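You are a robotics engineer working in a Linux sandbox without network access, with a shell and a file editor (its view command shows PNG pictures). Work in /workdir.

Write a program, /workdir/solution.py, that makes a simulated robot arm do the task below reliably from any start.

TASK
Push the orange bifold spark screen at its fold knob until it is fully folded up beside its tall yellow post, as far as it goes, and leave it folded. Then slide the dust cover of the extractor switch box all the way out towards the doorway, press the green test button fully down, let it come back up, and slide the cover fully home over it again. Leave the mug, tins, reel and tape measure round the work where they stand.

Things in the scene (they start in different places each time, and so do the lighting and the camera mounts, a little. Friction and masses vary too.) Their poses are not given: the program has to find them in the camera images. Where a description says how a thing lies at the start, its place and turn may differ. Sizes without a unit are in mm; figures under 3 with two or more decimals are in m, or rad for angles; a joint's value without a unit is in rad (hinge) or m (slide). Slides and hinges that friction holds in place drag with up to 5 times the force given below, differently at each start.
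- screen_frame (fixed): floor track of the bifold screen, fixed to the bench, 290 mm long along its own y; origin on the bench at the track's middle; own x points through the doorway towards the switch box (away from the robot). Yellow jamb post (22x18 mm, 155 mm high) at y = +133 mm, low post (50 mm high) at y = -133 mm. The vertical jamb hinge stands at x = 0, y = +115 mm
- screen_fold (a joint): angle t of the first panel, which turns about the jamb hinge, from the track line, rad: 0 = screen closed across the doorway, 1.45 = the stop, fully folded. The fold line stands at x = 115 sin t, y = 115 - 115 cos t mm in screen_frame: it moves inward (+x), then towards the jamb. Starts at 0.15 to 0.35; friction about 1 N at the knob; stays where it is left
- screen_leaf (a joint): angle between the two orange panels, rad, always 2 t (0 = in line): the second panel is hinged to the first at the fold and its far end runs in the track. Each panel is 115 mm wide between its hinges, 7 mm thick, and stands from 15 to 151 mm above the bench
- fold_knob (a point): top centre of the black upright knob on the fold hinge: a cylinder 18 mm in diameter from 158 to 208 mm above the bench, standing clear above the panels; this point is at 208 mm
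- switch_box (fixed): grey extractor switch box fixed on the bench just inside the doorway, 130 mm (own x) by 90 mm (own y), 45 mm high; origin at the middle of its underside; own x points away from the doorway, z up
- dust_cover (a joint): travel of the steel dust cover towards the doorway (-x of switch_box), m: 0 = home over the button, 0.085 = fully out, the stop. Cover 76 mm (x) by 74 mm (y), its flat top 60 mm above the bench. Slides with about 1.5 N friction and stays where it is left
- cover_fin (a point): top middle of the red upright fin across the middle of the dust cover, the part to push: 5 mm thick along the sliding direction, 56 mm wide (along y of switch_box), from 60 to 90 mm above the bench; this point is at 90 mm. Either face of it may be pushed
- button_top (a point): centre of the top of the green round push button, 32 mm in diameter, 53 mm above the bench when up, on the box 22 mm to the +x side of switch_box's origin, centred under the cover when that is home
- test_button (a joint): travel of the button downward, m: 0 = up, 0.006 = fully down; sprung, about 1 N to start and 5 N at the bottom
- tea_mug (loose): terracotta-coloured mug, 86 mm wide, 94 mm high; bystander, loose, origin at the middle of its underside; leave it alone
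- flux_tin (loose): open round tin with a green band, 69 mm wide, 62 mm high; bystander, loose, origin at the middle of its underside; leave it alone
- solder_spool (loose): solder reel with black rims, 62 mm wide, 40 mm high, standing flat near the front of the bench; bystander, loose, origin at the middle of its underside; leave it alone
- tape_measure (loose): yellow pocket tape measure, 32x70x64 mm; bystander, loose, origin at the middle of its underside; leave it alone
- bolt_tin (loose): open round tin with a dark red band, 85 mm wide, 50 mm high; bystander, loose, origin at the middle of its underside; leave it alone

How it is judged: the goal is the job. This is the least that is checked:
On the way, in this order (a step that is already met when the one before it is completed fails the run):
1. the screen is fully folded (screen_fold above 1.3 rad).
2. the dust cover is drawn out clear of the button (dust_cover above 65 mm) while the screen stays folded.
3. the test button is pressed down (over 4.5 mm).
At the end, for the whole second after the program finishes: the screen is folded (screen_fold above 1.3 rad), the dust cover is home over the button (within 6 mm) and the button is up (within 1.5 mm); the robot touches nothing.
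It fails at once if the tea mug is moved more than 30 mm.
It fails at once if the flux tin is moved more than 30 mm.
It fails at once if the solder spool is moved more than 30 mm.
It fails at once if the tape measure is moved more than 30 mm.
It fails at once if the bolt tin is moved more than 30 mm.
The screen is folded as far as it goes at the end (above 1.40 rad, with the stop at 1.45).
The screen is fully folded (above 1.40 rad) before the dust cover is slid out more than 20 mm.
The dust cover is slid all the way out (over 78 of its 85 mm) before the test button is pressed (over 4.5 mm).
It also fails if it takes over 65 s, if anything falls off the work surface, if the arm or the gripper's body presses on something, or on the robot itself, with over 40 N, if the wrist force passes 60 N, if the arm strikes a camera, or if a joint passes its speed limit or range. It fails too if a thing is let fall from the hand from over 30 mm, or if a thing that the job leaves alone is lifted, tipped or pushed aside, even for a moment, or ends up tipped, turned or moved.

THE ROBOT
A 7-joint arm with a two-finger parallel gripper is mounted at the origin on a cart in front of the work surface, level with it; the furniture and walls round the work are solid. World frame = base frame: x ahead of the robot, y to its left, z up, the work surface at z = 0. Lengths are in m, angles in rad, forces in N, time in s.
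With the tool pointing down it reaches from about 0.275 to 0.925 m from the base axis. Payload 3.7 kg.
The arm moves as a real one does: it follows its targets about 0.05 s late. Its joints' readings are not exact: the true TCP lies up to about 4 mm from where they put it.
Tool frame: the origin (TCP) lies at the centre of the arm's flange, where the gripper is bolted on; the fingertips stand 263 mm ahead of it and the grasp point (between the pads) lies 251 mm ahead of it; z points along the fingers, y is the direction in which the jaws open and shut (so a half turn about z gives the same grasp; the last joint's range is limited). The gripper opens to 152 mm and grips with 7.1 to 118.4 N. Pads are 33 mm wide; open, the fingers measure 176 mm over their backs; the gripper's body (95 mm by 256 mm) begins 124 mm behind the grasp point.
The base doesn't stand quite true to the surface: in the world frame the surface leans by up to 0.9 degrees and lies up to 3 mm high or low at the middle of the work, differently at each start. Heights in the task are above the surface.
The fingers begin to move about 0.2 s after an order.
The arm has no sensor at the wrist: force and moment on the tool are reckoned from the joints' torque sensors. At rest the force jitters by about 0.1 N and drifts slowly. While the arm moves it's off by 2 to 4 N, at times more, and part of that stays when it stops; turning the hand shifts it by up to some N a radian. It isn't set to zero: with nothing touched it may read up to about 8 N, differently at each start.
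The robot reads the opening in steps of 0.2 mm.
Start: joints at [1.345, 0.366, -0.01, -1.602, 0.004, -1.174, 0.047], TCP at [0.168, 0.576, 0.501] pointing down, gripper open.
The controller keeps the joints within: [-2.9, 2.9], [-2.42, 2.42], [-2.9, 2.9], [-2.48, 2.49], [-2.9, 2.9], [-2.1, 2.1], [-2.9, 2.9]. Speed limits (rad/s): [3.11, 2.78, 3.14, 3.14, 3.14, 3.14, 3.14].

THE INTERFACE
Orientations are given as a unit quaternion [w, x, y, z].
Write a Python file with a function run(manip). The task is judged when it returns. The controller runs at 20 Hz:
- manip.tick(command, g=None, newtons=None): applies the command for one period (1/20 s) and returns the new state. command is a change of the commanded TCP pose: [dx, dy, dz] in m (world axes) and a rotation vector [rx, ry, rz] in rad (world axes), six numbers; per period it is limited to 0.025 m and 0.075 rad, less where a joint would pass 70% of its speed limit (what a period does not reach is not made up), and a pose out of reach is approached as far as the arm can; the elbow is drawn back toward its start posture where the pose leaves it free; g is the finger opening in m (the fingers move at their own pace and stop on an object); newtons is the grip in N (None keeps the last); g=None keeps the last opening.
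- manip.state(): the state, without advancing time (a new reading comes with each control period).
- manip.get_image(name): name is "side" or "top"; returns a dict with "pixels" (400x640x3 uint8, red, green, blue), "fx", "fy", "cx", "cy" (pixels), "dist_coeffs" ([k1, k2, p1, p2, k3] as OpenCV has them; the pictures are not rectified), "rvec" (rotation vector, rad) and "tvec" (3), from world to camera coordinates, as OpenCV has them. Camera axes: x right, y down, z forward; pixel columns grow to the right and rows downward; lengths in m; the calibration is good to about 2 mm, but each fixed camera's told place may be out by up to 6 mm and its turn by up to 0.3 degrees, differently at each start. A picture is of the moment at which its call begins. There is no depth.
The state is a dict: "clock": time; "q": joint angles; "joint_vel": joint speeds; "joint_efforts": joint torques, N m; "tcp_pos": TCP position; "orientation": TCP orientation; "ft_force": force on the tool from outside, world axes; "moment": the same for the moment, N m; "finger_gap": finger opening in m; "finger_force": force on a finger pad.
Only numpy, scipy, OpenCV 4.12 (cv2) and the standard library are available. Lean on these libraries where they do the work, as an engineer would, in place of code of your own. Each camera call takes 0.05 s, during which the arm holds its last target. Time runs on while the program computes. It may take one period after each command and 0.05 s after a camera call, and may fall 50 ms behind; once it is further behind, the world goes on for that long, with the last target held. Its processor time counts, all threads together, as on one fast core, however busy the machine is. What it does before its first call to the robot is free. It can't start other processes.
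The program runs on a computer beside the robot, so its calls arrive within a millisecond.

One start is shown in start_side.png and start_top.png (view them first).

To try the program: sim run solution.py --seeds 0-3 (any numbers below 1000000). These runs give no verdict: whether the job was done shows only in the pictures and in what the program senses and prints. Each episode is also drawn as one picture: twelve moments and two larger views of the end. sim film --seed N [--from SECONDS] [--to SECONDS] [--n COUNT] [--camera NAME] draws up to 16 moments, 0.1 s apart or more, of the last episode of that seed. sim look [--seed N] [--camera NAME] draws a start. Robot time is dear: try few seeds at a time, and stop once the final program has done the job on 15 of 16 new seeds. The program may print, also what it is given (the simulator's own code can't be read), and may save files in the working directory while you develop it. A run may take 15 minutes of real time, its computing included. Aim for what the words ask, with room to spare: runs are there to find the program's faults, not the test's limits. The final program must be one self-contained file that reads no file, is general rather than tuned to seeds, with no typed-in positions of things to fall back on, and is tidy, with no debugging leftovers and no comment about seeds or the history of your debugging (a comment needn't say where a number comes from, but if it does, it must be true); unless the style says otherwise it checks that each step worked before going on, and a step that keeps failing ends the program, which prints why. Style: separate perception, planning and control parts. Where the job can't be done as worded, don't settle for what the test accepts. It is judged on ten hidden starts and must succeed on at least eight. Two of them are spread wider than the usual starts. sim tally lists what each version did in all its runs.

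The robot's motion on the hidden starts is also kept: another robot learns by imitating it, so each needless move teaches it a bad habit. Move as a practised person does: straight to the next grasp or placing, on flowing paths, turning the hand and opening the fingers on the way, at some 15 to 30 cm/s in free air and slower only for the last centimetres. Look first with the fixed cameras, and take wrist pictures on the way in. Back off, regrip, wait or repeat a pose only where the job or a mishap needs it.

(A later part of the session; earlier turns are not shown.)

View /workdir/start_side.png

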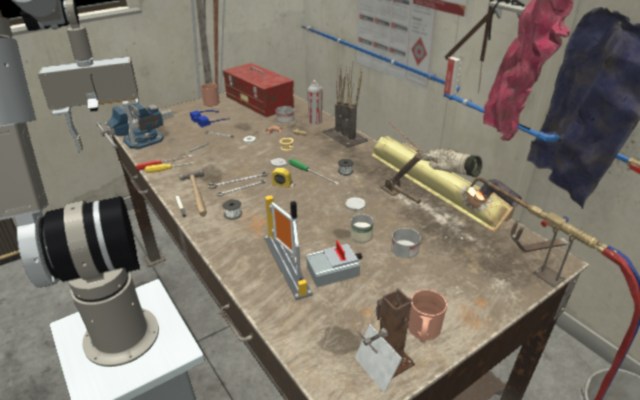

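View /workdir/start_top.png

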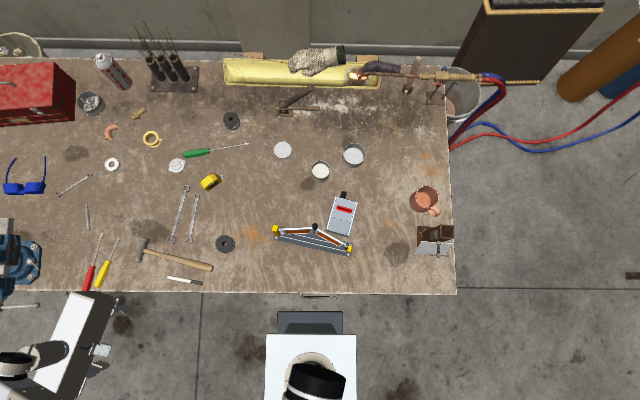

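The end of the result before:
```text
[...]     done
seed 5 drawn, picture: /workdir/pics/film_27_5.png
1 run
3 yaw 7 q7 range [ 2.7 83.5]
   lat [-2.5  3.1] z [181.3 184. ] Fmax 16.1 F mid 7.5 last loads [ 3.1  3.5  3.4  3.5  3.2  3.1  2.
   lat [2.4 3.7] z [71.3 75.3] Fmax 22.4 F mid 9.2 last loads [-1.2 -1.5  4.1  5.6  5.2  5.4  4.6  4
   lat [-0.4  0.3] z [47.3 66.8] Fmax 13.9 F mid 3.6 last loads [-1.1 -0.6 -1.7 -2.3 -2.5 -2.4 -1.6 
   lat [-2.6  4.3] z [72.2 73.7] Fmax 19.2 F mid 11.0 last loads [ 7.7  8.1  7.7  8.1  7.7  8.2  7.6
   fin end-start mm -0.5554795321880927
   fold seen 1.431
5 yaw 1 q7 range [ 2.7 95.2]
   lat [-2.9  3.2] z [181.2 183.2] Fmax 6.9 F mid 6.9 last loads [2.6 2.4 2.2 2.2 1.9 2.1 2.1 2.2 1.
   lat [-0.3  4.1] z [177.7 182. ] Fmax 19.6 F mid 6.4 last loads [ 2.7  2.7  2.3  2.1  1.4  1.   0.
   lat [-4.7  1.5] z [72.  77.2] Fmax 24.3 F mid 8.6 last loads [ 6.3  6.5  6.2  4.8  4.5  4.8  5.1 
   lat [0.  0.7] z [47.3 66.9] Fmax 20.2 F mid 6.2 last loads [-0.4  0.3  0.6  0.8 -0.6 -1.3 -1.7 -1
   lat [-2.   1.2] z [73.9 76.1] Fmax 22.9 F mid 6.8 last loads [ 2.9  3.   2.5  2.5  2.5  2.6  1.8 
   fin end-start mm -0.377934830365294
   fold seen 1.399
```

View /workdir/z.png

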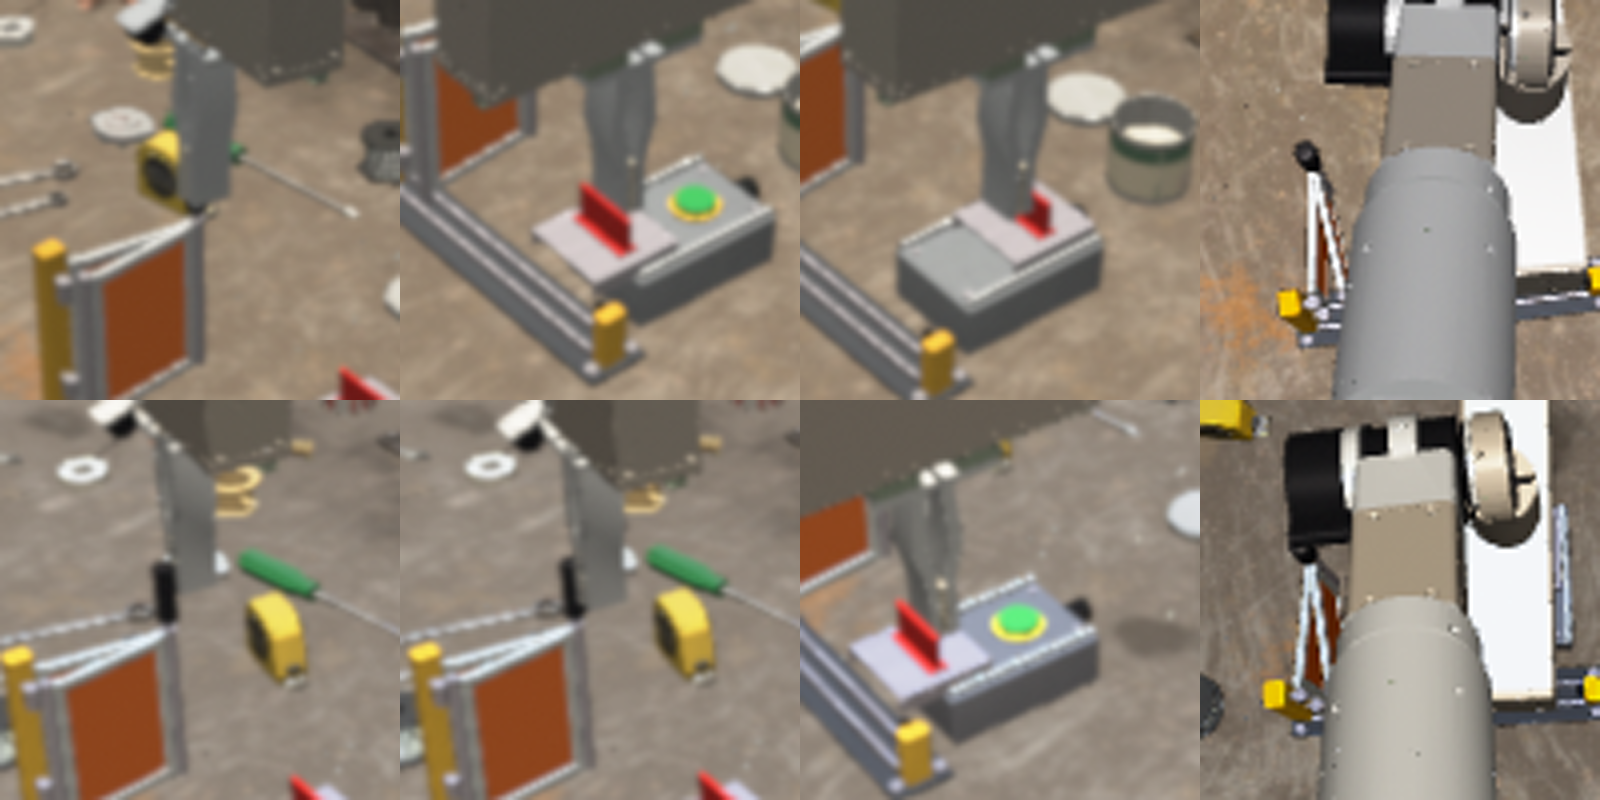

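```bash
cd /workdir; cat solution.py; awk 'length>100' solution.py
```

```text
"""Fold the spark screen, open the dust cover, press the test button, close the cover.

The two fixed cameras locate the screen and the switch box.  The shut fingers then
serve as one pusher; every stroke ends on the force of its mechanical stop, and each
stop that is felt corrects the camera estimate for the strokes that follow.
"""
from dataclasses import dataclass, replace

import cv2
import numpy as np
from scipy.interpolate import BSpline
from scipy.ndimage import uniform_filter1d
from scipy.optimize import least_squares
from scipy.spatial.distance import cdist
from scipy.spatial.transform import Rotation

# Screen, in its own frame (m, rad).
POST_Y = 0.133
TALL_POST_Z = 0.155
LOW_POST_Z = 0.050
PANEL = 0.115
FOLD_STOP = 1.45
KNOB_RADIUS = 0.009
KNOB_MID_Z = 0.183
KNOB_TOP_Z = 0.208

# Switch box.
FIN_HALF_THICKNESS = 0.0025
FIN_MID_Z = 0.075
FIN_TOP_Z = 0.090
COVER_TRAVEL = 0.085
BUTTON_UP_Z = 0.053
BUTTON_TRAVEL = 0.006

# Robot.
PERIOD = 0.05
TIP_LENGTH = 0.263
FINGER_THICKNESS = 0.012


class TaskError(Exception):
    """A step that could not be completed."""


def heading(angle):
    """Horizontal unit vector at the given angle from world x."""
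    return np.array([np.cos(angle), np.sin(angle), 0.0])


def at_height(point, z):
    return np.array([point[0], point[1], z])


# ------------------------------------------------------------------ perception

@dataclass
class Screen:
    origin: np.ndarray
    yaw: float
    fold: float

    def point(self, x, y, z):
        return at_height(self.origin + x * heading(self.yaw)
                         + y * heading(self.yaw + np.pi / 2), z)

    def knob(self, fold, z=KNOB_MID_Z):
        return self.point(PANEL * np.sin(fold), PANEL * (1 - np.cos(fold)), z)

    def post_tops(self):
        return self.point(0, POST_Y, TALL_POST_Z), self.point(0, -POST_Y, LOW_POST_Z)


@dataclass
class Box:
    """The switch box, measured from the bench under the button and the fin at home."""
    origin: np.ndarray
    yaw: float

    def point(self, x, z):
        return self.origin + x * heading(self.yaw) + [0, 0, z]


class View:
    """One calibrated picture and its colour maps."""

    def __init__(self, image):
        self.matrix = np.array([[image["fx"], 0, image["cx"]],
                                [0, image["fy"], image["cy"]], [0, 0, 1.0]])
        self.distortion = np.asarray(image["dist_coeffs"], float)
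        self.rvec = np.asarray(image["rvec"], float)
        self.tvec = np.asarray(image["tvec"], float)
        self.rotation = cv2.Rodrigues(self.rvec)[0]
        self.centre = -self.rotation.T @ self.tvec
        r, g, b = cv2.split(image["pixels"].astype(np.float32))
        self.yellow = np.minimum(r, 1.25 * g) - b - 2 * np.maximum(r - 1.4 * g, 0)
        self.red = (r - g - 2 * np.abs(g - b)) / (r + 20)
        self.dark = -np.maximum(r, np.maximum(g, b))

    def project(self, points):
        points = np.asarray(points, float)
        pixels = cv2.projectPoints(points.reshape(-1, 3), self.rvec, self.tvec,
                                   self.matrix, self.distortion)[0]
        return pixels.reshape(points.shape[:-1] + (2,))

    def locate(self, pixels, z):
        """Points at height z that are seen at the given pixels."""
        pixels = np.asarray(pixels, float)
        flat = cv2.undistortPoints(pixels.reshape(-1, 1, 2), self.matrix, self.distortion)
        rays = cv2.convertPointsToHomogeneous(flat)[:, 0] @ self.rotation
        points = self.centre + rays * (z - self.centre[2]) / rays[:, 2:]
        return points.reshape(pixels.shape[:-1] + (3,))

    def sample(self, colour, points):
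        """A colour map's values at world points."""
        pixels = self.project(points).astype(np.float32)
        return cv2.remap(colour, pixels.reshape(1, -1, 2), None,
                         cv2.INTER_LINEAR).reshape(pixels.shape[:-1])


def blob_centres(colour, levels, min_area, max_area):
    """Centres of the blobs of a fitting size above any of the levels."""
    found = []
    for level in levels:
        _, _, stats, centres = cv2.connectedComponentsWithStats((colour > level).astype(np.uint8))
        areas = stats[1:, cv2.CC_STAT_AREA]
        found.append(centres[1:][(areas >= min_area) & (areas <= max_area)])
    return np.vstack(found)


def blob_near(colour, pixel, reach, level, contrast):
    """Weighted pixels of the blob that peaks within `reach` of `pixel`, or None.

    The blob's edge lies at `level` of the way from its surroundings to its peak,
    and the peak must stand out by `contrast`.
    """
    half = 18
    corner = np.round(pixel).astype(int) - half
    size = 2 * half + 1
    patch = cv2.getRectSubPix(colour, (size, size), tuple((corner + half).astype(float)))
    grid = np.dstack(np.meshgrid(np.arange(size), np.arange(size))) + corner
    near = np.linalg.norm(grid - pixel, axis=2) <= reach
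    smooth = np.where(near, cv2.blur(patch, (2, 2)), -np.inf)
    peak = np.unravel_index(smooth.argmax(), smooth.shape)
    ground = np.median(patch)
    if smooth[peak] - ground < contrast:
        return None
    strength = (patch - ground) / (smooth[peak] - ground)
    weight = np.clip((strength - level) / 0.2 + 0.5, 0, 1)
    labels = cv2.connectedComponents((weight > 0).astype(np.uint8))[1]
    inside = (labels == labels[peak]) & (weight > 0)
    return (grid[inside].astype(float), weight[inside]) if inside.any() else None


def blob_centre(blob):
    return None if blob is None else np.average(blob[0], axis=0, weights=blob[1])


def see_post(view, point):
    return blob_centre(blob_near(view.yellow, view.project(point), 7, 0.78, 35))


def see_knob(view, point):
    return blob_centre(blob_near(view.dark, view.project(point), 6, 0.7, 25))


def see_fin(view, point):
    return blob_near(view.red, view.project(point), 7, 0.6, 0.25)


def rough_layout(top):
    """Screen and box from the top picture: two posts a track apart, a fin behind them."""
    posts = blob_centres(top.yellow, (100, 140, 180), 10, 100)
    fins = blob_centres(top.red, (0.3, 0.5), 25, 250)
    if len(posts) < 2 or len(fins) == 0:
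        raise TaskError("the yellow posts and the red fin are not in the top picture")
    talls, lows = top.locate(posts, TALL_POST_Z), top.locate(posts, LOW_POST_Z)
    fins = top.locate(fins, FIN_MID_Z)
    mismatch = np.abs(cdist(talls[:, :2], lows[:, :2]) - 2 * POST_Y)
    folds = np.linspace(0.05, 0.6, 28)
    layouts = []
    for i, j in np.argwhere(mismatch < 0.02):
        span = talls[i] - lows[j]
        screen = Screen((talls[i] + lows[j]) / 2, np.arctan2(-span[0], span[1]), 0.0)
        inward = (fins - screen.origin) @ heading(screen.yaw)
        sideways = (fins - screen.origin) @ heading(screen.yaw + np.pi / 2)
        behind = fins[(inward > 0.06) & (inward < 0.25) & (np.abs(sideways) < POST_Y)]
        if len(behind) == 0 or screen.origin @ heading(screen.yaw) < 0:
            continue
        darkness = cv2.blur(top.sample(top.dark, [screen.knob(t) for t in folds]), (1, 5))
        screen.fold = folds[darkness.argmax()]
        box = Box(at_height(behind[0], 0), screen.yaw)
        layouts.append((mismatch[i, j] - darkness.max() / 2000, screen, box))
    if not layouts:
        raise TaskError("no screen with a switch box behind it is in the top picture")
    return min(layouts, key=lambda layout: layout[0])[1:]


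def fin_yaw(top, blob, rough_yaw):
    """Sliding direction: the normal of the fin's long axis."""
    points = top.locate(blob[0], FIN_MID_Z)[:, :2]
    normal = np.linalg.eigh(np.cov(points.T, aweights=blob[1]))[1][:, 0]
    normal *= np.sign(normal @ heading(rough_yaw)[:2])
    return np.arctan2(normal[1], normal[0])


def landmarks(screen, box):
    return np.array([*screen.post_tops(), screen.knob(screen.fold), box.point(0, FIN_MID_Z)])


def survey(top, side):
    """Fit the screen and the box to both pictures, allowing for each camera's error."""
    screen, box = rough_layout(top)
    tall, low, knob, fin = landmarks(screen, box)
    views = (top, side)
    seen = [[see_post(view, tall), see_post(view, low), see_knob(view, knob),
             blob_centre(see_fin(view, fin))] for view in views]
    if any(pixel is None for pixel in seen[0]):
        raise TaskError("the posts, the knob and the fin are not all clear in the top picture")

    def layout(p):
        return Screen(at_height(p[0:2], 0), p[2], p[3]), Box(at_height(p[4:6], 0), p[2])

    def residuals(p):
        rise, shifts = p[6], p[7:].reshape(2, 3)
        points = landmarks(*layout(p)) + [0, 0, rise]
        errors = [[rise / 0.002], shifts.ravel() / 0.004]
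        for view, shift, pixels, noise in zip(views, shifts, seen, (0.4, 0.7)):
            errors += [(expected - pixel) / noise for expected, pixel
                       in zip(view.project(points + shift), pixels) if pixel is not None]
        return np.concatenate(errors)

    guess = np.r_[screen.origin[:2], screen.yaw, screen.fold, box.origin[:2], np.zeros(7)]
    fit = least_squares(residuals, guess, loss="soft_l1", f_scale=1.5, x_scale="jac",
                        max_nfev=20)
    screen, box = layout(fit.x)
    box.yaw = fin_yaw(top, see_fin(top, fin), screen.yaw)
    return screen, box


# -------------------------------------------------------------------- planning
# A pose is [x, y, z, angle]: the place of the shut fingertips, pointing down, and
# the direction in which the broad back of a finger faces.

FREE_SPEED = 0.28
PUSH_SPEED = 0.12
FEEL_SPEED = 0.025
PRESS_SPEED = 0.015     # the arm is far stiffer downward than sideways
TURN_SPEED = 1.4
ACCELERATION = 0.6
FEEL_ZONE = 0.008       # crept through before a stop is due
OVERRUN = 0.030         # searched beyond it, the arm's own give included

KNOB_PUSH_Z = 0.180
FIN_PUSH_Z = 0.076
KNOB_CLEAR_Z = KNOB_TOP_Z + 0.025
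FIN_CLEAR_Z = FIN_TOP_Z + 0.022
KNOB_REACH = KNOB_RADIUS + FINGER_THICKNESS
FIN_REACH = FIN_HALF_THICKNESS + FINGER_THICKNESS


@dataclass
class Stroke:
    """A flight past the points `via` that runs on into `push`, which ends at a stop."""
    name: str
    via: list
    push: np.ndarray
    clear_z: float                  # tip height that clears the thing pushed
    tolerance: float = 0.022        # the stop counts only this near to where it is due
    feel_speed: float = FEEL_SPEED

    @property
    def stop(self):
        return self.push[-1, :3]

    @property
    def direction(self):
        return unit(self.push[-1, :3] - self.push[-2, :3])


def unit(vector):
    return vector / np.linalg.norm(vector)


def pose(point, angle):
    return np.r_[point, angle]


def lengths(poses):
    return np.r_[0, np.cumsum(np.linalg.norm(np.diff(poses[:, :3], axis=0), axis=1))]


def flight(start, via, end):
    """Smooth path between two poses that rounds off the points `via` and turns on the way."""
    controls = np.array([start[:3], *via, end[:3]])
    knots = np.r_[0, 0, np.linspace(0, 1, len(controls) - 1), 1, 1]
    points = BSpline(knots, controls, 2)(np.linspace(0, 1, 300))
    along = lengths(points)
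    angles = np.interp(along / along[-1], [0, 0.9], [start[3], end[3]])
    return np.c_[points, angles]


def timed(poses, speeds):
    """Poses one period apart, within the limits of speed, turning and acceleration."""
    along = lengths(poses)
    tangent = np.gradient(poses, along, axis=0)
    bend = np.linalg.norm(np.gradient(tangent[:, :3], along, axis=0), axis=1)
    speed = np.minimum(speeds, np.sqrt(ACCELERATION / (bend + 1e-9)))
    speed = np.minimum(speed, TURN_SPEED / (np.abs(tangent[:, 3]) + 1e-9))
    speed[[0, -1]] = 0
    gain = 2 * ACCELERATION * along
    rising = np.minimum.accumulate(speed ** 2 - gain) + gain
    falling = np.minimum.accumulate((speed ** 2 + gain)[::-1])[::-1] - gain
    speed = np.sqrt(np.maximum(np.minimum(rising, falling), 0))
    times = np.r_[0, np.cumsum(2 * np.diff(along) / (speed[1:] + speed[:-1]))]
    ticks = np.arange(PERIOD, times[-1] + 2 * PERIOD, PERIOD)
    sampled = np.column_stack([np.interp(ticks, times, column) for column in poses.T])
    return uniform_filter1d(sampled, 3, axis=0, mode="nearest")


def stroke_targets(start, stroke):
    """Timed poses of a stroke, and for each the way left to where the stop is due."""
    approach = flight(start, stroke.via, stroke.push[0])
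    beyond = stroke.push[-1] + np.outer(np.linspace(0, OVERRUN, 25), pose(stroke.direction, 0))
    poses = np.vstack([approach, stroke.push[1:], beyond[1:]])
    along = lengths(poses)
    left = along[-1] - OVERRUN - along
    speeds = np.where(along < along[len(approach)] - 0.015, FREE_SPEED, PUSH_SPEED)
    speeds[left < FEEL_ZONE] = stroke.feel_speed
    targets = timed(np.c_[poses, left], speeds)
    return targets[:, :4], targets[:, 4]


def straight(box, begin, end):
    """Straight push between two (x, z) places of the box."""
    return np.linspace(pose(box.point(*begin), box.yaw), pose(box.point(*end), box.yaw), 100)


def plan_fold(screen):
    """Come in behind the knob and walk it round its arc, facing along the arc."""
    def behind_knob(fold):
        angle = screen.yaw + fold
        return pose(screen.knob(fold, KNOB_PUSH_Z) - KNOB_REACH * heading(angle), angle)

    folds = np.linspace(screen.fold - 0.014 / PANEL, FOLD_STOP, 150)
    push = np.array([behind_knob(fold) for fold in folds])
    run_up = push[0, :3] - 0.08 * heading(push[0, 3]) + [0, 0, 0.012]
    return Stroke("fold the screen", [run_up], push, KNOB_CLEAR_Z)


def plan_open(start, box):
    """Leave the knob, come down beyond the fin and draw it towards the doorway."""
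    first = FIN_REACH + 0.012
    via = [start[:3] - 0.04 * heading(start[3]), box.point(first + 0.018, FIN_CLEAR_Z + 0.02),
           box.point(first + 0.018, FIN_PUSH_Z)]
    push = straight(box, (first, FIN_PUSH_Z), (FIN_REACH - COVER_TRAVEL, FIN_PUSH_Z))
    return Stroke("slide the cover out", via, push, FIN_CLEAR_Z)


def plan_press(box):
    """Back off the fin until clear of the cover, and curve down onto the button."""
    via = [box.point(-0.03, FIN_PUSH_Z), box.point(0, FIN_PUSH_Z)]
    push = straight(box, (0, BUTTON_UP_Z + 0.008), (0, BUTTON_UP_Z - BUTTON_TRAVEL))
    return Stroke("press the test button", via, push, FIN_CLEAR_Z,
                  tolerance=0.010, feel_speed=PRESS_SPEED)


def plan_close(box):
    """Rise off the button, hop over the fin and push it home.

    The box has been placed by the outer stop, so the tight tolerance confirms
    that the cover went its whole travel.
    """
    first = -COVER_TRAVEL - FIN_REACH - 0.008
    via = [box.point(0, FIN_CLEAR_Z), box.point(first - 0.014, FIN_CLEAR_Z),
           box.point(first - 0.014, FIN_PUSH_Z)]
    push = straight(box, (first, FIN_PUSH_Z), (-FIN_REACH, FIN_PUSH_Z))
    return Stroke("slide the cover home", via, push, FIN_CLEAR_Z, tolerance=0.005)


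def plan_withdrawal(start, stroke):
    """Back off against the direction of a stroke and rise clear of what it pushed."""
    back = start[:3] - 0.015 * stroke.direction
    end = at_height(back, max(stroke.clear_z, back[2] + 0.01))
    return flight(start, [back], pose(end, start[3]))


def plan_retry(start, stroke, sideways):
    """The way back over the top to a stroke's beginning, and the stroke moved sideways."""
    push = stroke.push + [sideways * pose(heading(a + np.pi / 2), 0) for a in stroke.push[:, 3]]
    entry = push[0, :3] - 0.015 * unit(push[1, :3] - push[0, :3])
    above = pose(at_height(entry, start[2]), push[0, 3])
    way_back = flight(start, [(start[:3] + above[:3]) / 2 + [0, 0, 0.02]], above)
    return way_back, replace(stroke, via=[entry], push=push)


# --------------------------------------------------------------------- control

STOP_FORCE = 10.0       # rise over the sliding drag that marks a stop
STOP_WINDOW = 0.016     # a stop is felt for from this far before it is due
FAST_GUARD = 25.0       # forces that mean an obstruction, before and within that window
SLOW_GUARD = 38.0
RELEASE = 0.005         # the first step back from a stop, which takes the load off it
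RELEASE_TICKS = 8
MAX_STEP = 0.024
GRIP = 40.0
RETRY_SHIFTS = (0.008, -0.008)


class Arm:
    """Moves the shut fingertips along planned paths and feels for stops."""

    def __init__(self, manip):
        self.manip = manip
        self.state = manip.state()
        self.rest_force = np.array(self.state["ft_force"], float)
        self.position = np.array(self.state["tcp_pos"], float)
        self.rotation = self.measured_rotation()
        x_axis = self.rotation.apply([1, 0, 0])
        self.angle = np.arctan2(x_axis[1], x_axis[0]) + np.pi / 2
        self.release = np.zeros(3)

    def measured_rotation(self):
        return Rotation.from_quat(np.roll(self.state["orientation"], -1))

    def tip(self):
        return self.state["tcp_pos"] + self.measured_rotation().apply([0, 0, TIP_LENGTH])

    def pose(self):
        """Where the next path begins: at the tips, or just off the stop they press on."""
        return pose(self.tip() + self.release, self.angle)

    def step(self, target):
        shift = target[:3] + [0, 0, TIP_LENGTH] - self.position
        shift *= MAX_STEP / max(np.linalg.norm(shift), MAX_STEP)
        rotation = Rotation.from_euler("xz", [np.pi, target[3] - np.pi / 2])
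        turn = (rotation * self.rotation.inv()).as_rotvec()
        self.state = self.manip.tick(np.r_[shift, turn], g=0.0, newtons=GRIP)
        self.position, self.rotation, self.angle = self.position + shift, rotation, target[3]
        self.release = np.zeros(3)

    def move(self, poses):
        for target in timed(poses, FREE_SPEED):
            self.step(target)

    def push(self, stroke):
        """Run a stroke until its stop is felt; return None, or else what went wrong."""
        drag = []
        for target, left in zip(*stroke_targets(self.pose(), stroke)):
            self.step(target)
            force = self.state["ft_force"] - self.rest_force
            load = -force @ stroke.direction
            if left > STOP_WINDOW:
                drag.append(load)
            elif load - np.median(drag[-5:]) > STOP_FORCE:
                self.release = -RELEASE * stroke.direction
                if abs((self.tip() - stroke.stop) @ stroke.direction) > stroke.tolerance:
                    return "the stop was not where it is due"
                return None
            guard = FAST_GUARD if left > STOP_WINDOW else SLOW_GUARD
            if len(drag) > RELEASE_TICKS and np.linalg.norm(force) > guard:
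                self.release = RELEASE * unit(force)
                return "the fingers were blocked on the way"
        return "no stop was felt"


def perform(arm, stroke):
    """Carry a stroke through to its stop; return the stop's offset from where it was due."""
    fault = arm.push(stroke)
    for sideways in RETRY_SHIFTS:
        if fault is None:
            break
        print(f"{stroke.name}: {fault}; trying again")
        arm.move(plan_withdrawal(arm.pose(), stroke))
        way_back, retry = plan_retry(arm.pose(), stroke, sideways)
        arm.move(way_back)
        fault = arm.push(retry)
    if fault is not None:
        arm.move(plan_withdrawal(arm.pose(), stroke))
        raise TaskError(f"could not {stroke.name}: {fault}")
    offset = (arm.tip() - stroke.stop) @ stroke.direction
    print(f"{stroke.name}: stop felt {1000 * offset:+.1f} mm from where it was due")
    return offset * stroke.direction


# ------------------------------------------------------------------------ task

def do_job(manip):
    top, side = manip.get_image("top"), manip.get_image("side")
    screen, box = survey(View(top), View(side))
    arm = Arm(manip)
    # Cameras and arm err alike at the screen and the box, and the first three stops
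    # measure that error across, along and above the box.
    box.origin += perform(arm, plan_fold(screen))
    box.origin += perform(arm, plan_open(arm.pose(), box))
    box.origin += perform(arm, plan_press(box))
    closing = plan_close(box)
    perform(arm, closing)
    arm.move(plan_withdrawal(arm.pose(), closing))


def run(manip):
    try:
        do_job(manip)
    except TaskError as error:
        print(f"stopped: {error}")
    else:
        print("done")
```

```bash
cd /workdir; cat > mg.py <<'E'
import pickle,numpy as np
np.set_printoptions(precision=1,suppress=True,linewidth=200)
for sd in (1,10,4,9,13,15,2,3,5):
    L,marks,*_=pickle.load(open(f'data/log{sd}.pkl','rb'));a=0
    for n,s,d,p in marks:
        seg=L[a:n];a=n
        if d[2]<-.9:
            ld=-seg[:,8:11]@d; k=np.where(np.linalg.norm(seg[:,1:4]-s,axis=1)>.016)[0][-1]+1
            rise=ld-np.median(ld[k-5:k]); print(sd,'rise',rise[-10:],'mm to bottom',(seg[-10:,7]-seg[-1,7])*1e3)
E
python3 mg.py
```

```text
1 rise [-0.1 -0.4  0.7  1.7  2.4  3.   3.5  4.1  4.4 16.7] mm to bottom [7.7 6.7 5.6 4.5 3.6 2.7 1.9 1.2 0.4 0. ]
10 rise [-1.2 -0.5 -0.1  0.1  0.8  0.9  1.2  1.8  3.4 19.3] mm to bottom [7.1 6.3 5.7 5.1 4.4 3.4 2.4 1.4 0.5 0. ]
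4 rise [ 0.   0.8  1.4  2.1  2.7  3.2  3.6  4.7  5.1 16. ] mm to bottom [7.  6.4 5.5 4.7 3.9 3.2 2.6 2.  1.  0. ]
9 rise [-0.3  0.   0.6  1.1  2.3  3.   3.9  4.5  5.9 21. ] mm to bottom [7.3 6.7 5.9 4.9 3.9 3.  2.1 1.3 0.5 0. ]
13 rise [-1.6 -1.6 -0.2  0.3  1.1  1.7  2.5  3.2  3.9 12.8] mm to bottom [7.6 6.9 6.2 5.3 4.2 3.2 2.3 1.4 0.7 0. ]
15 rise [ 0.4  0.6  1.5  2.3  2.7  3.1  3.7  4.5  7.2 20.4] mm to bottom [7.5 6.4 5.4 4.4 3.5 2.7 1.9 1.2 0.4 0. ]
2 rise [-0.5 -0.6  0.   0.6  1.4  2.2  2.7  3.5  4.  11.7] mm to bottom [8.  7.1 5.9 4.8 3.9 3.  2.2 1.4 0.7 0. ]
3 rise [ 0.5  0.9  1.4  1.9  2.9  3.5  4.1  4.4  5.2 15.5] mm to bottom [7.5 6.9 5.9 4.8 3.8 2.9 2.1 1.3 0.6 0. ]
5 rise [-1.2 -1.   0.3  1.1  2.4  2.8  3.4  4.   5.  19.6] mm to bottom [7.6 6.8 5.8 4.8 3.8 2.9 2.1 1.3 0.5 0. ]
```

```bash
cd /workdir; sim run solution.py --seeds 1000-1007 | tee f1.txt
```

```text
seed 1000: ran (14.15 s)
  peaks (forces smoothed over 0.04 s; joint_speed as a share of its limit): {'wrist_N': 25.89, 'joint_speed': 0.32}
  printed:
    fold the screen: stop felt +5.2 mm from where it was due
    slide the cover out: stop felt +0.1 mm from where it was due
    press the test button: stop felt +2.8 mm from where it was due
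    slide the cover home: stop felt +0.9 mm from where it was due
    done
seed 1001: ran (14.75 s)
  peaks (forces smoothed over 0.04 s; joint_speed as a share of its limit): {'wrist_N': 16.32, 'joint_speed': 0.32}
  printed:
    fold the screen: stop felt +10.1 mm from where it was due
    slide the cover out: stop felt +0.1 mm from where it was due
    press the test button: stop felt +2.8 mm from where it was due
    slide the cover home: stop felt +1.1 mm from where it was due
    done
seed 1002: ran (14.05 s)
  peaks (forces smoothed over 0.04 s; joint_speed as a share of its limit): {'wrist_N': 21.68, 'joint_speed': 0.31}
  printed:
    fold the screen: stop felt +9.1 mm from where it was due
    slide the cover out: stop felt +3.8 mm from where it was due
    press the test button: stop felt -0.7 mm from where it was due
    slide the cover home: stop felt +1.2 mm from where it was due
    done
seed 1003: ran (13.85 s)
  peaks (forces smoothed over 0.04 s; joint_speed as a share of its limit): {'wrist_N': 21.98, 'joint_speed': 0.32}
  printed:
    fold the screen: stop felt +1.7 mm from where it was due
    slide the cover out: stop felt -4.3 mm from where it was due
    press the test button: stop felt +1.0 mm from where it was due
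    slide the cover home: stop felt +1.2 mm from where it was due
    done
seed 1004: ran (14.85 s)
  peaks (forces smoothed over 0.04 s; joint_speed as a share of its limit): {'wrist_N': 23.21, 'joint_speed': 0.34}
  printed:
    fold the screen: stop felt +13.4 mm from where it was due
    slide the cover out: stop felt +3.6 mm from where it was due
    press the test button: stop felt +4.1 mm from where it was due
    slide the cover home: stop felt +1.2 mm from where it was due
    done
seed 1005: ran (14.05 s)
  peaks (forces smoothed over 0.04 s; joint_speed as a share of its limit): {'wrist_N': 21.69, 'joint_speed': 0.32}
  printed:
    fold the screen: stop felt +10.2 mm from where it was due
    slide the cover out: stop felt -1.1 mm from where it was due
    press the test button: stop felt +2.0 mm from where it was due
    slide the cover home: stop felt +1.0 mm from where it was due
    done
seed 1006: ran (13.95 s)
  peaks (forces smoothed over 0.04 s; joint_speed as a share of its limit): {'wrist_N': 21.79, 'joint_speed': 0.32}
  printed:
    fold the screen: stop felt +2.4 mm from where it was due
    slide the cover out: stop felt -1.7 mm from where it was due
    press the test button: stop felt +1.9 mm from where it was due
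    slide the cover home: stop felt +1.1 mm from where it was due
    done
seed 1007: ran (14.0 s)
  peaks (forces smoothed over 0.04 s; joint_speed as a share of its limit): {'wrist_N': 21.37, 'joint_speed': 0.32}
  printed:
    fold the screen: stop felt +9.3 mm from where it was due
    slide the cover out: stop felt -3.2 mm from where it was due
    press the test button: stop felt +1.6 mm from where it was due
    slide the cover home: stop felt +1.1 mm from where it was due
    done
seed 1000 drawn, picture: /workdir/pics/film_35_1000.png
seed 1001 drawn, picture: /workdir/pics/film_35_1001.png
seed 1002 drawn, picture: /workdir/pics/film_35_1002.png
seed 1003 drawn, picture: /workdir/pics/film_35_1003.png
seed 1004 drawn, picture: /workdir/pics/film_35_1004.png
seed 1005 drawn, picture: /workdir/pics/film_35_1005.png
seed 1006 drawn, picture: /workdir/pics/film_35_1006.png
seed 1007 drawn, picture: /workdir/pics/film_35_1007.png
8 run
```

```bash
cd /workdir; cat > ov.py <<'E'
import pickle,numpy as np,cv2,solution as S
rows=[]
for sd in (4,13,15,3):
    L,marks,snaps,IM,end=pickle.load(open(f'data/log{sd}.pkl','rb'))
    r=[]
    for sn,m in zip(snaps,[marks[0],marks[1],marks[-1]]):
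        row=L[m[0]-1];v=S.View(sn[0]);p=row[5:8];a=row[4]
        u=v.project(p).astype(int)-25
        im=cv2.resize(sn[0]['pixels'][u[1]:u[1]+50,u[0]:u[0]+50,::-1],None,fx=8,fy=8,interpolation=cv2.INTER_CUBIC)
        def draw(P,c): cv2.polylines(im,[np.round((v.project(P)-u+.5)*8).astype(np.int32)],True,c,1)
        for z in(0,.025): draw([p+i*.012*S.heading(a)+j*.0165*S.heading(a+np.pi/2)+[0,0,z] for i,j in((1,1),(1,-1),(-1,-1),(-1,1))],(255,255,0))
        if m is marks[0]: draw([S.at_height(p+.021*S.heading(a)+.009*S.heading(t),.158) for t in np.linspace(0,6.28,20)],(0,255,0))
        r.append(im)
    rows.append(np.hstack(r))
cv2.imwrite('z.png',np.vstack(rows))
E
python3 ov.py; sim film --seed 1004 --from 3.2 --to 5.6 --n 6 --camera side
```

View /workdir/z.png

View /workdir/pics/film_35_1004.png

```text
picture: /workdir/pics/part_0_1004.png
```

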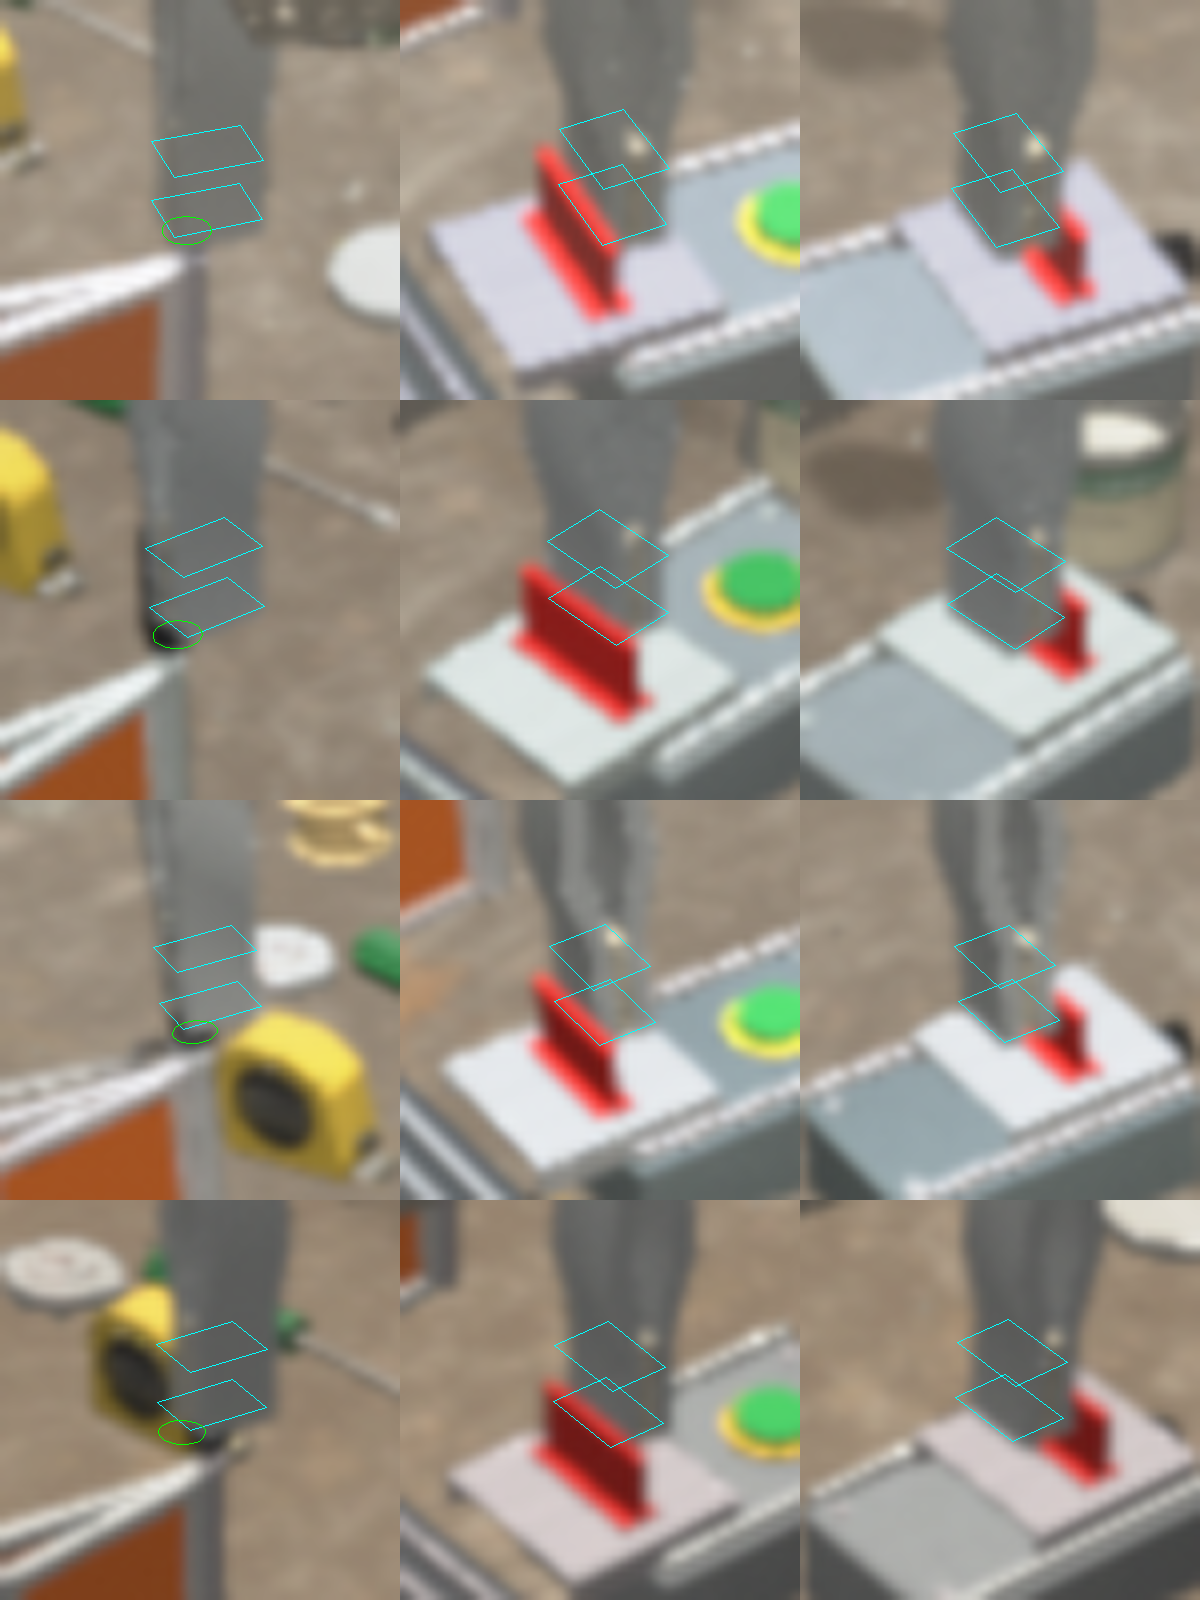

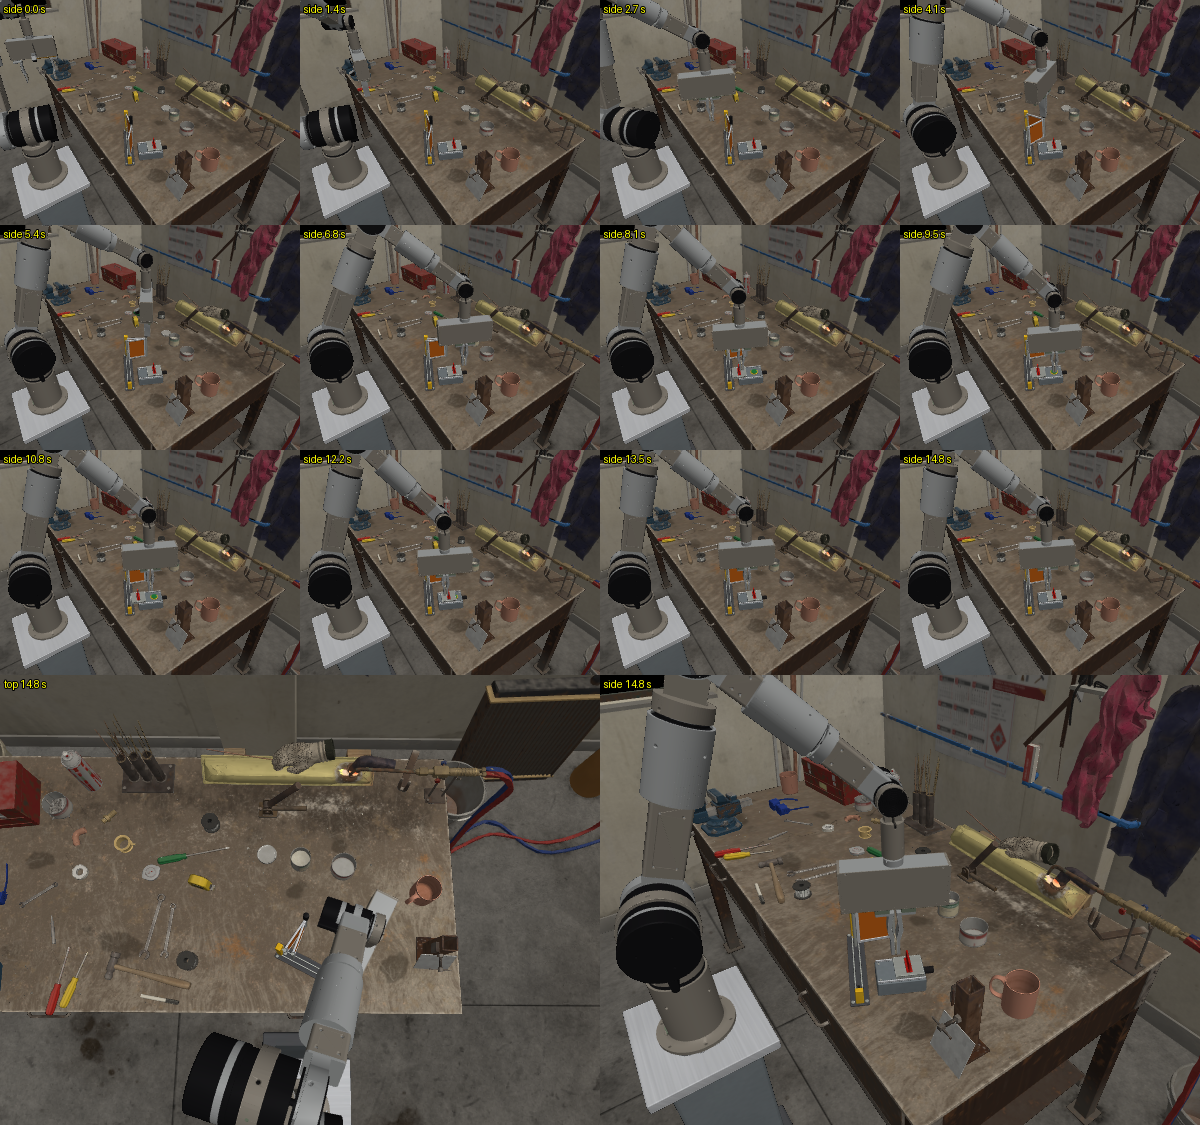

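```bash
cd /workdir; sim run solution.py --seeds 1008-1015 | tee f2.txt | grep -v printed; sim tally
python3 - <<'E'
import cv2,glob,numpy as np
T=[]
for s in range(1000,1016):
    im=cv2.imread(glob.glob(f'pics/film_*_{s}.png')[0])
    T.append(np.hstack([im[840:1030,220:430],im[840:1030,800:1010]]))
cv2.imwrite('z.png',cv2.resize(np.vstack([np.hstack(T[i:i+4]) for i in range(0,16,4)]),None,fx=1.18,fy=1.18,interpolation=cv2.INTER_CUBIC))
E
```

View /workdir/z.png

```text
seed 1008: ran (14.2 s)
  peaks (forces smoothed over 0.04 s; joint_speed as a share of its limit): {'wrist_N': 18.34, 'joint_speed': 0.35}
    fold the screen: stop felt +4.5 mm from where it was due
    slide the cover out: stop felt +1.0 mm from where it was due
    press the test button: stop felt -1.6 mm from where it was due
    slide the cover home: stop felt +1.1 mm from where it was due
    done
seed 1009: ran (14.05 s)
  peaks (forces smoothed over 0.04 s; joint_speed as a share of its limit): {'wrist_N': 20.92, 'joint_speed': 0.36}
    fold the screen: stop felt +7.1 mm from where it was due
    slide the cover out: stop felt -1.4 mm from where it was due
    press the test button: stop felt +0.7 mm from where it was due
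    slide the cover home: stop felt +1.2 mm from where it was due
    done
seed 1010: ran (13.6 s)
  peaks (forces smoothed over 0.04 s; joint_speed as a share of its limit): {'wrist_N': 21.28, 'joint_speed': 0.35}
    fold the screen: stop felt +0.9 mm from where it was due
    slide the cover out: stop felt -4.4 mm from where it was due
    press the test button: stop felt -1.8 mm from where it was due
    slide the cover home: stop felt +1.1 mm from where it was due
    done
seed 1011: ran (14.4 s)
  peaks (forces smoothed over 0.04 s; joint_speed as a share of its limit): {'wrist_N': 18.49, 'joint_speed': 0.36}
    fold the screen: stop felt +1.7 mm from where it was due
    slide the cover out: stop felt +3.1 mm from where it was due
    press the test button: stop felt +0.3 mm from where it was due
    slide the cover home: stop felt +1.2 mm from where it was due
    done
seed 1012: ran (13.65 s)
  peaks (forces smoothed over 0.04 s; joint_speed as a share of its limit): {'wrist_N': 23.58, 'joint_speed': 0.34}
    fold the screen: stop felt +4.3 mm from where it was due
    slide the cover out: stop felt +3.6 mm from where it was due
    press the test button: stop felt -0.8 mm from where it was due
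    slide the cover home: stop felt +1.1 mm from where it was due
    done
seed 1013: ran (14.85 s)
  peaks (forces smoothed over 0.04 s; joint_speed as a share of its limit): {'wrist_N': 22.32, 'joint_speed': 0.33}
    fold the screen: stop felt +9.2 mm from where it was due
    slide the cover out: stop felt -4.4 mm from where it was due
    press the test button: stop felt +5.0 mm from where it was due
    slide the cover home: stop felt +1.2 mm from where it was due
    done
seed 1014: ran (14.3 s)
  peaks (forces smoothed over 0.04 s; joint_speed as a share of its limit): {'wrist_N': 20.85, 'joint_speed': 0.34}
    fold the screen: stop felt +4.6 mm from where it was due
    slide the cover out: stop felt -0.8 mm from where it was due
    press the test button: stop felt +1.7 mm from where it was due
    slide the cover home: stop felt +1.1 mm from where it was due
    done
seed 1015: ran (13.2 s)
  peaks (forces smoothed over 0.04 s; joint_speed as a share of its limit): {'wrist_N': 20.94, 'joint_speed': 0.35}
    fold the screen: stop felt -3.2 mm from where it was due
    slide the cover out: stop felt -7.1 mm from where it was due
    press the test button: stop felt -1.6 mm from where it was due
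    slide the cover home: stop felt +0.9 mm from where it was due
    done
seed 1008 drawn, picture: /workdir/pics/film_43_1008.png
seed 1009 drawn, picture: /workdir/pics/film_43_1009.png
seed 1010 drawn, picture: /workdir/pics/film_43_1010.png
seed 1011 drawn, picture: /workdir/pics/film_43_1011.png
seed 1012 drawn, picture: /workdir/pics/film_43_1012.png
seed 1013 drawn, picture: /workdir/pics/film_43_1013.png
seed 1014 drawn, picture: /workdir/pics/film_43_1014.png
seed 1015 drawn, picture: /workdir/pics/film_43_1015.png
8 run
version 1, cap.py: 4 runs, on seeds 0-3; peak wrist force 0 N, highest fall 0 mm, largest shift of a thing to be left alone 0 mm
version 2, cap.py: 12 runs, on seeds 4-15; peak wrist force 0 N, highest fall 0 mm, largest shift of a thing to be left alone 0 mm
version 3, dev.py: 1 runs, on seeds 0; peak wrist force 44 N, highest fall 0 mm, largest shift of a thing to be left alone 0 mm
version 4, dev.py: 2 runs, on seeds 1,10; peak wrist force 34 N, highest fall 0 mm, largest shift of a thing to be left alone 0 mm
version 5, dev.py: 4 runs, on seeds 4,9,13,15; peak wrist force 28 N, highest fall 0 mm, largest shift of a thing to be left alone 0 mm
version 6, dev_a.py: 1 runs, on seeds 2; peak wrist force 29 N, highest fall 0 mm, largest shift of a thing to be left alone 0 mm
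version 7, dev_b.py: 1 runs, on seeds 3; peak wrist force 15 N, highest fall 0 mm, largest shift of a thing to be left alone 0 mm
version 8, dev_b.py: 1 runs, on seeds 3; peak wrist force 24 N, highest fall 0 mm, largest shift of a thing to be left alone 0 mm
version 9, dev_a.py: 1 runs, on seeds 5; peak wrist force 25 N, highest fall 0 mm, largest shift of a thing to be left alone 0 mm
version 10, solution.py as it stands: 16 runs, on seeds 1000-1015; peak wrist force 26 N, highest fall 0 mm, largest shift of a thing to be left alone 0 mm
```

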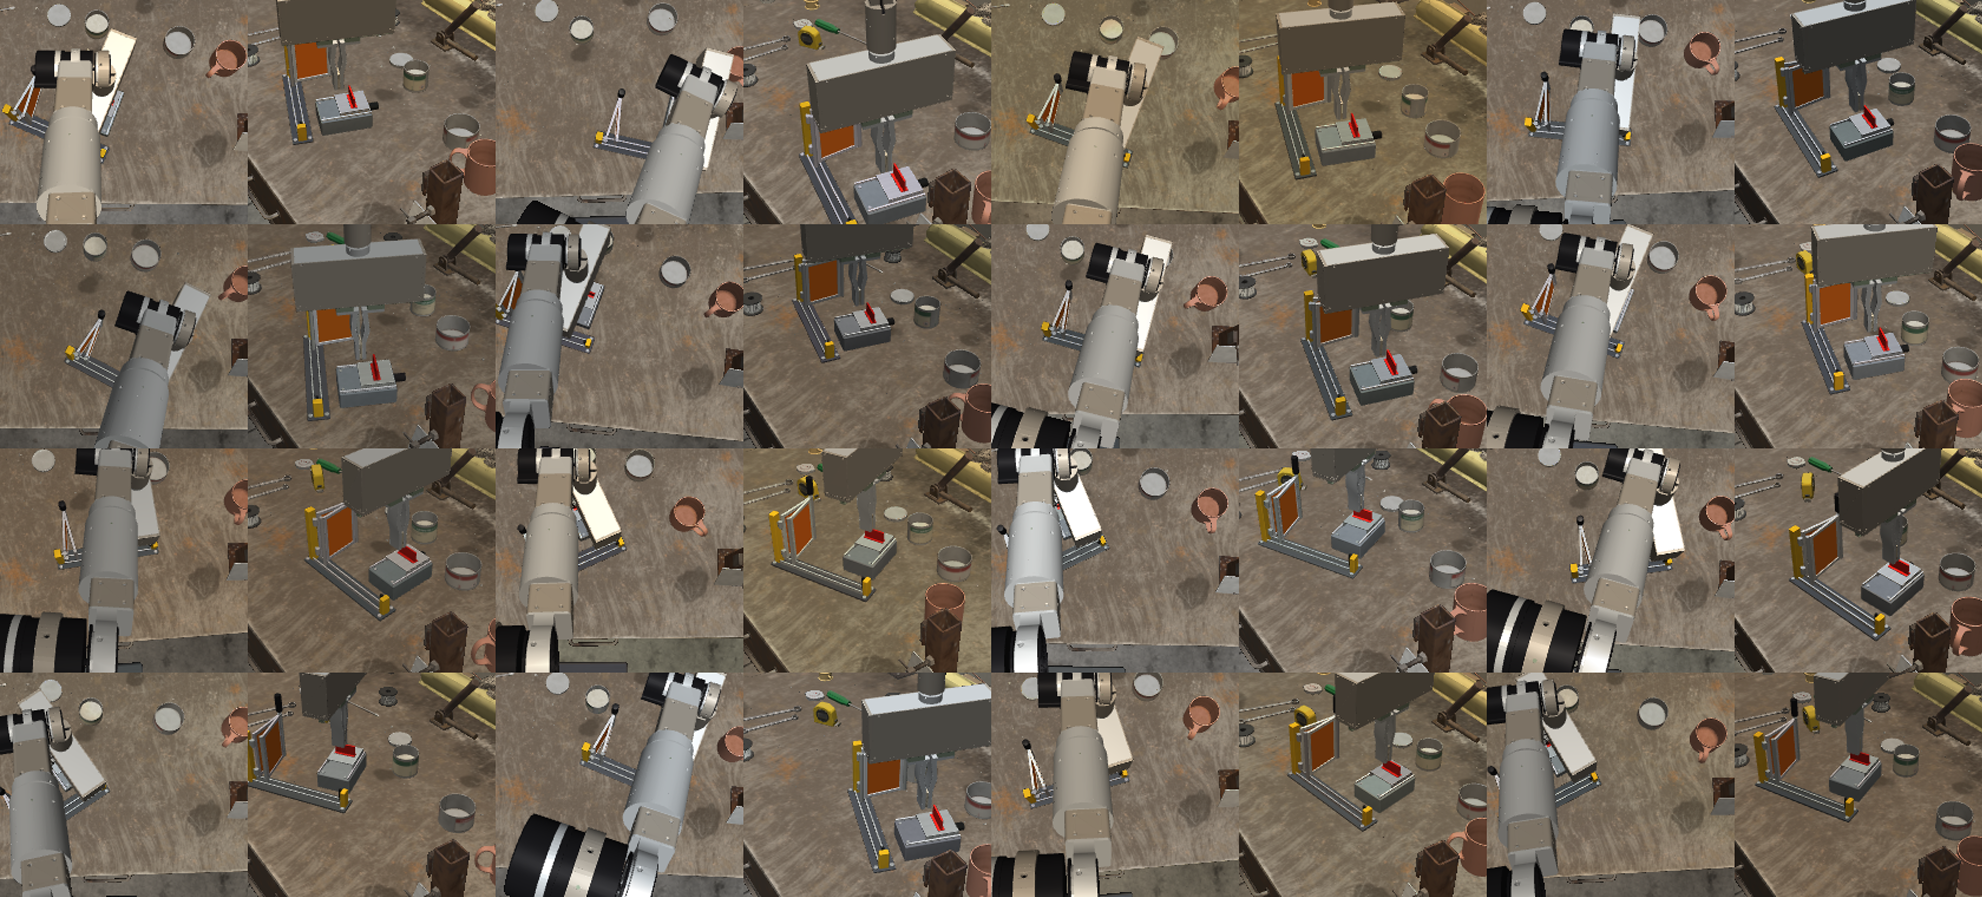

